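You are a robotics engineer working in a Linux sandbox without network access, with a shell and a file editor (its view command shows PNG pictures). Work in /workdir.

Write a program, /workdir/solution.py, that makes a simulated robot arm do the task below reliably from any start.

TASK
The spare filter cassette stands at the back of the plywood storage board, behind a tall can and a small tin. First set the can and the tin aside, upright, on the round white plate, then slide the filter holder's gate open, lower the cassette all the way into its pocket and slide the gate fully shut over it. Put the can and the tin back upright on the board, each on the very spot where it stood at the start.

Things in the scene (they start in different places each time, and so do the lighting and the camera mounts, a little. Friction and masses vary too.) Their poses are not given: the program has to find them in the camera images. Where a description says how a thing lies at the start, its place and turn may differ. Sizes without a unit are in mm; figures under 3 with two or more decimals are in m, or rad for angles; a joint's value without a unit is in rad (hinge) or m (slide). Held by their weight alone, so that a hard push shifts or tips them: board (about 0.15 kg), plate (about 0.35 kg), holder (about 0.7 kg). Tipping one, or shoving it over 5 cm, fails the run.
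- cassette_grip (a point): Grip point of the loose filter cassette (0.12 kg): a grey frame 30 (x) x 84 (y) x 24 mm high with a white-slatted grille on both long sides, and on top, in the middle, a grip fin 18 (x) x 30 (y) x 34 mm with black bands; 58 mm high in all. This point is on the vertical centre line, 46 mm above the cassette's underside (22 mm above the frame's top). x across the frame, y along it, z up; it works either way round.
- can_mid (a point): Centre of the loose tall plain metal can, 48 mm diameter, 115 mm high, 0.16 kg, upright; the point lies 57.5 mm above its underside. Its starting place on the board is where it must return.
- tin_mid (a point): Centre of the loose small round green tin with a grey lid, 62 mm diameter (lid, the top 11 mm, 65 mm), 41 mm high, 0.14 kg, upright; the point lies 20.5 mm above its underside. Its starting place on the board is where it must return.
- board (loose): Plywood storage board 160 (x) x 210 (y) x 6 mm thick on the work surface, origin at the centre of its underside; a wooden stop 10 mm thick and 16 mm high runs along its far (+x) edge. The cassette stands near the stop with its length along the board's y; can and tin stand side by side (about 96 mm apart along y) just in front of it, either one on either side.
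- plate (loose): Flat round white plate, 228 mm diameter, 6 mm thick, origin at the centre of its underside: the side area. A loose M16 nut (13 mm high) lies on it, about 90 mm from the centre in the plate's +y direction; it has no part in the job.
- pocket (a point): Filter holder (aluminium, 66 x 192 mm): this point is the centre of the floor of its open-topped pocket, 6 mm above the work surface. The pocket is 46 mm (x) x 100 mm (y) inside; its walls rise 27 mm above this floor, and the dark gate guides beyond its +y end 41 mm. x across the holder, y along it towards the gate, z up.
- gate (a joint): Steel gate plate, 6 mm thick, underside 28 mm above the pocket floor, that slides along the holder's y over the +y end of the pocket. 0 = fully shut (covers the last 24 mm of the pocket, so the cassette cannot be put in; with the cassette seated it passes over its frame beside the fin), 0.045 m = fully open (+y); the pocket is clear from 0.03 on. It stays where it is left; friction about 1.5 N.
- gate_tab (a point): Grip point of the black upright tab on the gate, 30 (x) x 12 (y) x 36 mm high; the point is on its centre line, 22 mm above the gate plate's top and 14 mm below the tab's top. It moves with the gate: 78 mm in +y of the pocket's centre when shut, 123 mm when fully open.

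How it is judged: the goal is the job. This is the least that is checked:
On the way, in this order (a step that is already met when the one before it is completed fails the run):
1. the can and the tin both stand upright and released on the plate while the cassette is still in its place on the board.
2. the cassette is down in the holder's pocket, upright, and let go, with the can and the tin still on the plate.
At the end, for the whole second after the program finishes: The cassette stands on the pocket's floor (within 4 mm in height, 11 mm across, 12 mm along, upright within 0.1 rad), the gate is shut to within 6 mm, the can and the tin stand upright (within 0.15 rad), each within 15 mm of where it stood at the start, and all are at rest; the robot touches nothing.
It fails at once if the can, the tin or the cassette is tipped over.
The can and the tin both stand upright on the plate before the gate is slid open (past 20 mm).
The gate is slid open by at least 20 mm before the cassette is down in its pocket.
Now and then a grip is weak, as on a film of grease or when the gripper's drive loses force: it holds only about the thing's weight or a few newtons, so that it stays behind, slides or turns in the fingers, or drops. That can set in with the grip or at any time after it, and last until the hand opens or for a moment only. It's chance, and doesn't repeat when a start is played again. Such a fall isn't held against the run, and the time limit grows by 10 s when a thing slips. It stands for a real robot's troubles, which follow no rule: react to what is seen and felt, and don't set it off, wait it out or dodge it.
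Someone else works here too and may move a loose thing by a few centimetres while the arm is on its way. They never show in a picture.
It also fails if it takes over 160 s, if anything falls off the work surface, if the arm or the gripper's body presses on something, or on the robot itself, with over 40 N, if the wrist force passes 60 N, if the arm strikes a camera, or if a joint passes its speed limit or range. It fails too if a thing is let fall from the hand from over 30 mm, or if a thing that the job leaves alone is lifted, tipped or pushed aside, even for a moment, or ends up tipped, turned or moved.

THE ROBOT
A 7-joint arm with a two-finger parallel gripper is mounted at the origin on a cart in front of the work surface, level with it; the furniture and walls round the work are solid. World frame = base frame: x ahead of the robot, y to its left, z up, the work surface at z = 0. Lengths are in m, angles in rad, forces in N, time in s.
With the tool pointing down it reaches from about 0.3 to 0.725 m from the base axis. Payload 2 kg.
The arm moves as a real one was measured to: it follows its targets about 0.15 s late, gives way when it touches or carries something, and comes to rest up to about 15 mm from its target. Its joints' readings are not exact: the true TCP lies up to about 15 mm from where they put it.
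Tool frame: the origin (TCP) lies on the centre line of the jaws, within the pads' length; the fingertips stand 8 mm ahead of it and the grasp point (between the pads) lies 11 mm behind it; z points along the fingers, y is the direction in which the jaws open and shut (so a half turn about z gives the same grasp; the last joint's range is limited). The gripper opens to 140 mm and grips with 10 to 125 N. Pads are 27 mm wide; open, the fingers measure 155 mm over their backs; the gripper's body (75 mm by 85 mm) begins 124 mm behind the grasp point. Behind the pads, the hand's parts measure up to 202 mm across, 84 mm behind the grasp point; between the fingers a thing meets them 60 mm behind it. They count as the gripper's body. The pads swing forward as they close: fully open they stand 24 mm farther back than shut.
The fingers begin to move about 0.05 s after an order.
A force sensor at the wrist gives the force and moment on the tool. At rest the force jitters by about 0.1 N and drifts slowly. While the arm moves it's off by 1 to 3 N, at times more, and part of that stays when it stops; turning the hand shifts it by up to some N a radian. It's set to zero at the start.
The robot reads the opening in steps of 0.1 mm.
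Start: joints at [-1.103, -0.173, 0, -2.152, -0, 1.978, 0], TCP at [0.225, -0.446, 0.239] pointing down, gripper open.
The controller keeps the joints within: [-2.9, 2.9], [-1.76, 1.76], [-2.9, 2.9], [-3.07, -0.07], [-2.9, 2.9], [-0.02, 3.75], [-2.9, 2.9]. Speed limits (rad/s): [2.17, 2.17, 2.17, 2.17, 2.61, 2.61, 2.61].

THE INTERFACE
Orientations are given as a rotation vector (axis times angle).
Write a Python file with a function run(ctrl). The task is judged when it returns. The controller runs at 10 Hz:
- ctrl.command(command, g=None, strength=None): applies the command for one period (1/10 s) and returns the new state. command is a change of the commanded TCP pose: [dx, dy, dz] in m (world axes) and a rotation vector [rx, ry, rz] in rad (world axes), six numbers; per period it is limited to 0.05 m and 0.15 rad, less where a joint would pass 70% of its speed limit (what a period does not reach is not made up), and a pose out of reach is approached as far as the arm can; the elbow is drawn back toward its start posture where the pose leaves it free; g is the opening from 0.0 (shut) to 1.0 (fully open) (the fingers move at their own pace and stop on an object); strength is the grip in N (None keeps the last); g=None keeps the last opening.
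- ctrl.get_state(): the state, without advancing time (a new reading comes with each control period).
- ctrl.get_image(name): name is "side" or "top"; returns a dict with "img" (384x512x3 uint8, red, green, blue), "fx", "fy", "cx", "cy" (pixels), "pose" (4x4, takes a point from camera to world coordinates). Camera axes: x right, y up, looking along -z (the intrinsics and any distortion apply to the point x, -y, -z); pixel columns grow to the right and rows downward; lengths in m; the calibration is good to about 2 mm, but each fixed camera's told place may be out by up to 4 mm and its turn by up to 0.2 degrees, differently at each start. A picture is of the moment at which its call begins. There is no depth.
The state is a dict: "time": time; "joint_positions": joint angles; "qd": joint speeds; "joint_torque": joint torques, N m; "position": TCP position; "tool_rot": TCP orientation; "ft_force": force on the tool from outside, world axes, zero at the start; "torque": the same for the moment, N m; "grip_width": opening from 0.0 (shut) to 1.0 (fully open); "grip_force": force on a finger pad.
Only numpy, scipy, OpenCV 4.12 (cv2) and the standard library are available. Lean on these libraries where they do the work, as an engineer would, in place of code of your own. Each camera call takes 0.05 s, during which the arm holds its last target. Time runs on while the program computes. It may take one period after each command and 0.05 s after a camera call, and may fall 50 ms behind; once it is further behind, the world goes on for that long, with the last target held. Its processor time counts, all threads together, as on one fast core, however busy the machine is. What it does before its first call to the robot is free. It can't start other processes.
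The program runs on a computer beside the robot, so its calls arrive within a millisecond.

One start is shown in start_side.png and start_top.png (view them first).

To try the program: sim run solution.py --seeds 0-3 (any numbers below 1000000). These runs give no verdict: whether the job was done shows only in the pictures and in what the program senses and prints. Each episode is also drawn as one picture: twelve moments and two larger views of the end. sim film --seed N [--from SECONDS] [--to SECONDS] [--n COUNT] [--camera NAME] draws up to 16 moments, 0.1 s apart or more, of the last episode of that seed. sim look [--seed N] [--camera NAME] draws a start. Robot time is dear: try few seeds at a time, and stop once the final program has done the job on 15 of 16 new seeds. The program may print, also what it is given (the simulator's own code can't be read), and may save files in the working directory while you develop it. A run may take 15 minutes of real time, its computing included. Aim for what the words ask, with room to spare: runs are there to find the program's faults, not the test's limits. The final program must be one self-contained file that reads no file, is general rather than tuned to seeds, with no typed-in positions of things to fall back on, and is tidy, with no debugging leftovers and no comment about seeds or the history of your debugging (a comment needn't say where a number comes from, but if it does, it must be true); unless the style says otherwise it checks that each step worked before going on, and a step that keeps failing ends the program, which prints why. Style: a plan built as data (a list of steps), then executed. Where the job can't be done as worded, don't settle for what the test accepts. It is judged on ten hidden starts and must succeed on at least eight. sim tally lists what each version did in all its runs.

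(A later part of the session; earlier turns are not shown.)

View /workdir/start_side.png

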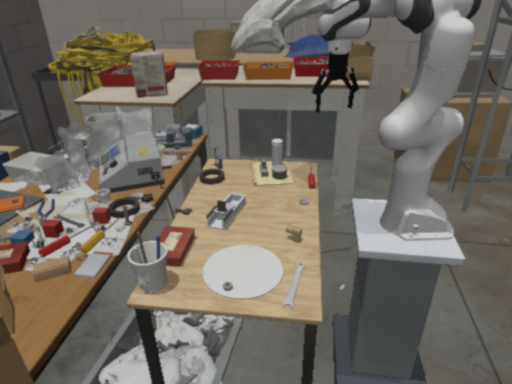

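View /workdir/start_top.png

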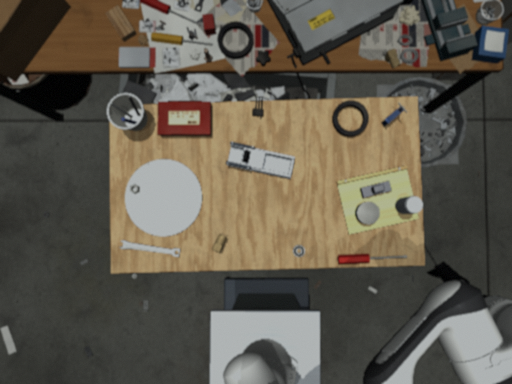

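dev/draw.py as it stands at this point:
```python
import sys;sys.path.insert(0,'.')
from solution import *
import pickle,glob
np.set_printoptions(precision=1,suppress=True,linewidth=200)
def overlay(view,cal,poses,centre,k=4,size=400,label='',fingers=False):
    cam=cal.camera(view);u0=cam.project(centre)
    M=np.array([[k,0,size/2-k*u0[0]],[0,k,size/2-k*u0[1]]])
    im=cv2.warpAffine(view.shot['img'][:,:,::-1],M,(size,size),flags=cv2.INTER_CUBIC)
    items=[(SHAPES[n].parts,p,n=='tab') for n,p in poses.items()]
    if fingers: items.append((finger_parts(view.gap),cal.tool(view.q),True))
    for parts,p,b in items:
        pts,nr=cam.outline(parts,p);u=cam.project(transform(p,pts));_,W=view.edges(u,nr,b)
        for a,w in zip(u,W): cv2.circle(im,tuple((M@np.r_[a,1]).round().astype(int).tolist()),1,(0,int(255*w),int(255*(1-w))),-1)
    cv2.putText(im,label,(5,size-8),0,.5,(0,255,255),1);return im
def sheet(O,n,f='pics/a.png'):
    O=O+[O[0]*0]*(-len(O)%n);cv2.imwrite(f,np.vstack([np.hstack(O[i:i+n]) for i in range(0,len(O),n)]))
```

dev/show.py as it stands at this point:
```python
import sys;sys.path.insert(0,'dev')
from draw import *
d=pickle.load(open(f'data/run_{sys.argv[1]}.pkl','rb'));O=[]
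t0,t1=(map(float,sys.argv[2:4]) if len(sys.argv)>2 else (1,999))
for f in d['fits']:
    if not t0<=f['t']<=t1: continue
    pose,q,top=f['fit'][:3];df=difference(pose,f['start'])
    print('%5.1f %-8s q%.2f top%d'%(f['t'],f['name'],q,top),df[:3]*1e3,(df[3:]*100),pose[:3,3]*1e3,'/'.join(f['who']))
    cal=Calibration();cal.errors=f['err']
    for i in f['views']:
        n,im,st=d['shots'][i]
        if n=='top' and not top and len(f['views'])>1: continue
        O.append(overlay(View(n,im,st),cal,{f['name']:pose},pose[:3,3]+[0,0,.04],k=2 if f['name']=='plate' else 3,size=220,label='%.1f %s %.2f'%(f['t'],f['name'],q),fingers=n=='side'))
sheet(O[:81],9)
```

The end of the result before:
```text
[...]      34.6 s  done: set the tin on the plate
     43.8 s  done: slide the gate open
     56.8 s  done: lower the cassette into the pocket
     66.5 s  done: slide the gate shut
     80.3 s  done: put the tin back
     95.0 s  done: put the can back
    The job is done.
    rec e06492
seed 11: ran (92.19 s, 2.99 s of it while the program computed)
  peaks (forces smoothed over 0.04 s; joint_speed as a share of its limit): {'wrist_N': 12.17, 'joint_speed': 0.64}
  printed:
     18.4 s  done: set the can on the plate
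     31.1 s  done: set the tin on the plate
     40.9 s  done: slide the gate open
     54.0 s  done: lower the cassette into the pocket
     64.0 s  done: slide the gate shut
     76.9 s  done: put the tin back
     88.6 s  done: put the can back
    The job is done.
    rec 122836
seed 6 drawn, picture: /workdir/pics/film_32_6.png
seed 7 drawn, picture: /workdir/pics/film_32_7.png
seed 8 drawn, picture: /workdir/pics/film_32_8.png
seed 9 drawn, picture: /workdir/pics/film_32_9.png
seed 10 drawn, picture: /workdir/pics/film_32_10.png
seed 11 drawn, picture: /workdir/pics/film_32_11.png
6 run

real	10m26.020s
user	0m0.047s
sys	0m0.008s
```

```bash
cd /workdir; cat > dev/stats.py <<'E'
import sys;sys.path.insert(0,'dev')
from draw import *
lim=np.array([2.17]*4+[2.61]*3)
for k in sys.argv[1:]:
    d=pickle.load(open(f'data/run_{k}.pkl','rb'));L=d['log'];F=d['fits']
    r=np.array([abs(s['qd'])/lim for s in L]);i,j=np.unravel_index(r.argmax(),r.shape)
    print(k,'qd peak %.2f J%d t%.1f'%(r.max(),j+1,L[i]['time']),L[i]['true'][:3,3]*1e3,'q4min %.2f q7 %.2f..%.2f'%(min(s['joint_positions'][3] for s in L),min(s['joint_positions'][6] for s in L),max(s['joint_positions'][6] for s in L)))
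    last=lambda n:[f for f in F if f['name']==n][-1]['fit'][0]
    c=[f for f in F if f['who'][0]=='cassette_in_pocket'][-1]
    print('   home err',*[(last(n)-d['homes'][n])[:2,3]*1e3 for n in('can','tin')],'pocket q%.2f'%c['fit'][1],(np.linalg.inv(c['start'])@c['fit'][0])[:2,3]*1e3,'gate',np.array([(np.linalg.inv(f['poses']['holder'])@f['fit'][0])[1,3]*1e3-78 for f in F if f['name']=='tab']),'holder',(last('holder')-d['homes']['holder'])[:2,3]*1e3)
    on=[b for a,b in zip(L,L[1:]) if b['held'] and not a['held']];off=[a for a,b in zip(L,L[1:]) if a['held'] and not b['held']]
    print('   dz place-pick',np.array([(b['true']-a['true'])[2,3]*1e3 for a,b in zip(on,off)]),'Fz',np.array([b['ft_force'][2] for b in off]),'gap',np.array([a['grip_width']*140 for a in on]))
    S=[f for f in F if f['who'][0]=='sag'];print('   sag',' '.join('%.2f/%.2f/%.0f'%(a['fit'][1],b['fit'][1],(a['start']-b['fit'][0])[2,3]*1e3) for a,b in zip(S[::2],S[1::2])))
    print('   min q top %.2f side %.2f'%(min(f['fit'][1] for f in F if f['t']>1 and f['who'][0]=='find' and f['fit'][2]),min(f['fit'][1] for f in F if f['t']>1 and f['who'][2]=='take_hold')))
E
python3 dev/stats.py 4a7d31 5c8368 90043f d6fdb2 e06492 122836;python3 dev/show.py 4a7d31 67 75
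```

View /workdir/pics/film_32_9.png

```text
4a7d31 qd peak 0.72 J7 t6.4 [449.3  70.6 164.4] q4min -2.43 q7 -0.79..2.15
   home err [0.5 2.2] [5.3 2.5] pocket q0.62 [ 0.5 -2.8] gate [ 4.8 45.2 45.2  0.4  0.4] holder [ 0.2 -2.9]
   dz place-pick [ 0.3 -0.3  0.3  0.3 -0.3] Fz [13.2  2.6  8.6  1.9  3.2] gap [46.5 63.1 28.3 63.1 46.5]
   sag 0.69/0.69/-2 0.91/0.91/-2 0.59/0.58/0 0.60/0.60/-1 0.84/0.84/-1 0.85/0.79/-1 0.72/0.72/1 0.55/0.53/5 0.87/0.86/-3 0.70/0.54/29
   min q top 0.51 side 0.53
5c8368 qd peak 0.69 J7 t6.8 [481.3  79.8 164. ] q4min -2.46 q7 -0.50..2.15
   home err [0.6 2.1] [1.8 3.9] pocket q0.85 [0.  0.4] gate [ 3.9 41.5 41.6  0.2  0.3] holder [ 1.3 -2.4]
   dz place-pick [ 0.6 -0.1 -0.2  0.5 -0.4] Fz [3.5 2.3 2.6 6.5 4.6] gap [46.5 63.1 28.3 63.1 46.5]
   sag 0.70/0.70/-3 0.71/0.71/-3 0.65/0.65/-1 0.58/0.49/4 0.78/0.77/-2 0.70/0.70/-4 0.64/0.64/2 0.38/0.41/8 0.69/0.60/22 0.55/0.55/-3
   min q top 0.61 side 0.50
90043f qd peak 0.62 J7 t6.7 [489.6 120.3 163.5] q4min -2.43 q7 -0.60..2.15
   home err [1.4 0.7] [-0.3 -1.3] pocket q0.79 [ 0.8 -2.4] gate [ 4.3 45.6 45.6  0.2  0.2] holder [ 8.6 13.5]
   dz place-pick [-0.2  0.4 -0.1 -0.   0. ] Fz [ 2.7 18.1  2.8  4.1  1.5] gap [46.5 63.1 28.3 63.1 46.5]
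   sag 0.91/0.91/-2 0.54/0.66/9 0.61/0.61/-0 0.30/0.44/10 0.76/0.76/1 0.70/0.70/-0 0.65/0.65/1 0.71/0.71/1 0.70/0.70/1 0.84/0.84/-3
   min q top 0.62 side 0.61
d6fdb2 qd peak 0.72 J7 t6.8 [438.7  61.6 164.2] q4min -2.62 q7 -0.79..2.15
   home err [1.  1.2] [-0.6  2.4] pocket q0.56 [ 6.9 -0.1] gate [ 1.9 43.7 43.7  1.2  1.2] holder [-13.9 -13.8]
   dz place-pick [ 0.9 -0.3 -0.9  0.4 -0.5] Fz [ 2.3  2.   2.  17.8  4.3] gap [46.8 63.1 28.4 63.1 46.8]
   sag 0.64/0.64/-5 0.83/0.83/-3 0.58/0.57/1 0.68/0.68/0 0.82/0.82/-3 0.75/0.75/-3 0.69/0.69/2 0.54/0.54/1 0.83/0.83/-3 0.70/0.61/27
   min q top 0.62 side 0.35
e06492 qd peak 0.70 J7 t6.6 [444.   31.6 164.4] q4min -2.45 q7 -0.68..2.15
   home err [2.2 2.2] [0.6 3.5] pocket q0.65 [1.2 3.8] gate [ 0.8 44.1 44.1 -1.1 -1.1] holder [ 1.3 -2.2]
   dz place-pick [ 0.3 -0.3 -0.3  0.3  0. ] Fz [2.1 2.1 4.9 2.8 2.8] gap [46.8 63.1 28.3 63.1 46.8]
   sag 0.65/0.65/-3 0.72/0.72/-1 0.29/0.29/-1 0.74/0.74/1 0.77/0.77/-2 0.79/0.79/-1 0.75/0.75/3 0.39/0.39/3 0.73/0.73/-2 0.55/0.54/-3
   min q top 0.60 side 0.50
122836 qd peak 0.64 J7 t6.6 [477.6  95.2 164. ] q4min -2.69 q7 -0.69..2.15
   home err [0.7 1. ] [ 0.3 -0.9] pocket q0.51 [ 7.4 -0.8] gate [ 4.6 43.2 43.2  0.3  0.2] holder [ 2.  -3.2]
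   dz place-pick [-0.2  0.3 -0.6  0.1 -0. ] Fz [16.5 14.3  3.3  6.2  3.7] gap [46.8 63.1 28.3 63.1 46.8]
   sag 0.72/0.71/-2 0.47/0.47/2 0.41/0.41/-1 0.44/0.49/11 0.81/0.81/-2 0.85/0.86/-2 0.74/0.74/1 0.81/0.81/-0 0.63/0.56/15 0.66/0.65/6
   min q top 0.61 side 0.63
 67.5 holder   q0.77 top1 [ 1.2 -5.9  0. ] [ 0.   0.  -0.2] [522.5 250.6   0. ] find/seen/measure
 67.5 tab      q0.92 top1 [  2.7 -22.    0. ] [0. 0. 0.] [510.3 328.   40. ] gate/measure_gate/slide_gate
 67.5 tin      q0.67 top0 [5.1 2.8 0. ] [0. 0. 0.] [504.9 -20.7   6. ] find/in_place/refresh
 67.5 tin      q0.67 top0 [4.9 2.9 0. ] [0. 0. 0.] [504.8 -20.6   6. ] find/in_place/refresh
 69.3 tin      q0.70 top0 [4.6 3.8 0. ] [0. 0. 0.] [504.4 -19.7   6. ] find/in_place/take_hold
 69.3 tin      q0.70 top0 [4.6 3.7 0. ] [0. 0. 0.] [504.5 -19.8   6. ] find/in_place/take_hold
 69.3 tin      q0.70 top0 [4.6 3.8 0. ] [0. 0. 0.] [504.4 -19.7   6. ] find/seen/measure
 71.2 tin      q0.53 top1 [1.9 0.2 0. ] [0. 0. 0.] [501.8 -23.3   6. ] find/seen/measure
 73.1 tin      q0.69 top0 [2.9 3.3 0. ] [0. 0. 0.] [504.7 -20.    6. ] find/in_place/take_hold
```

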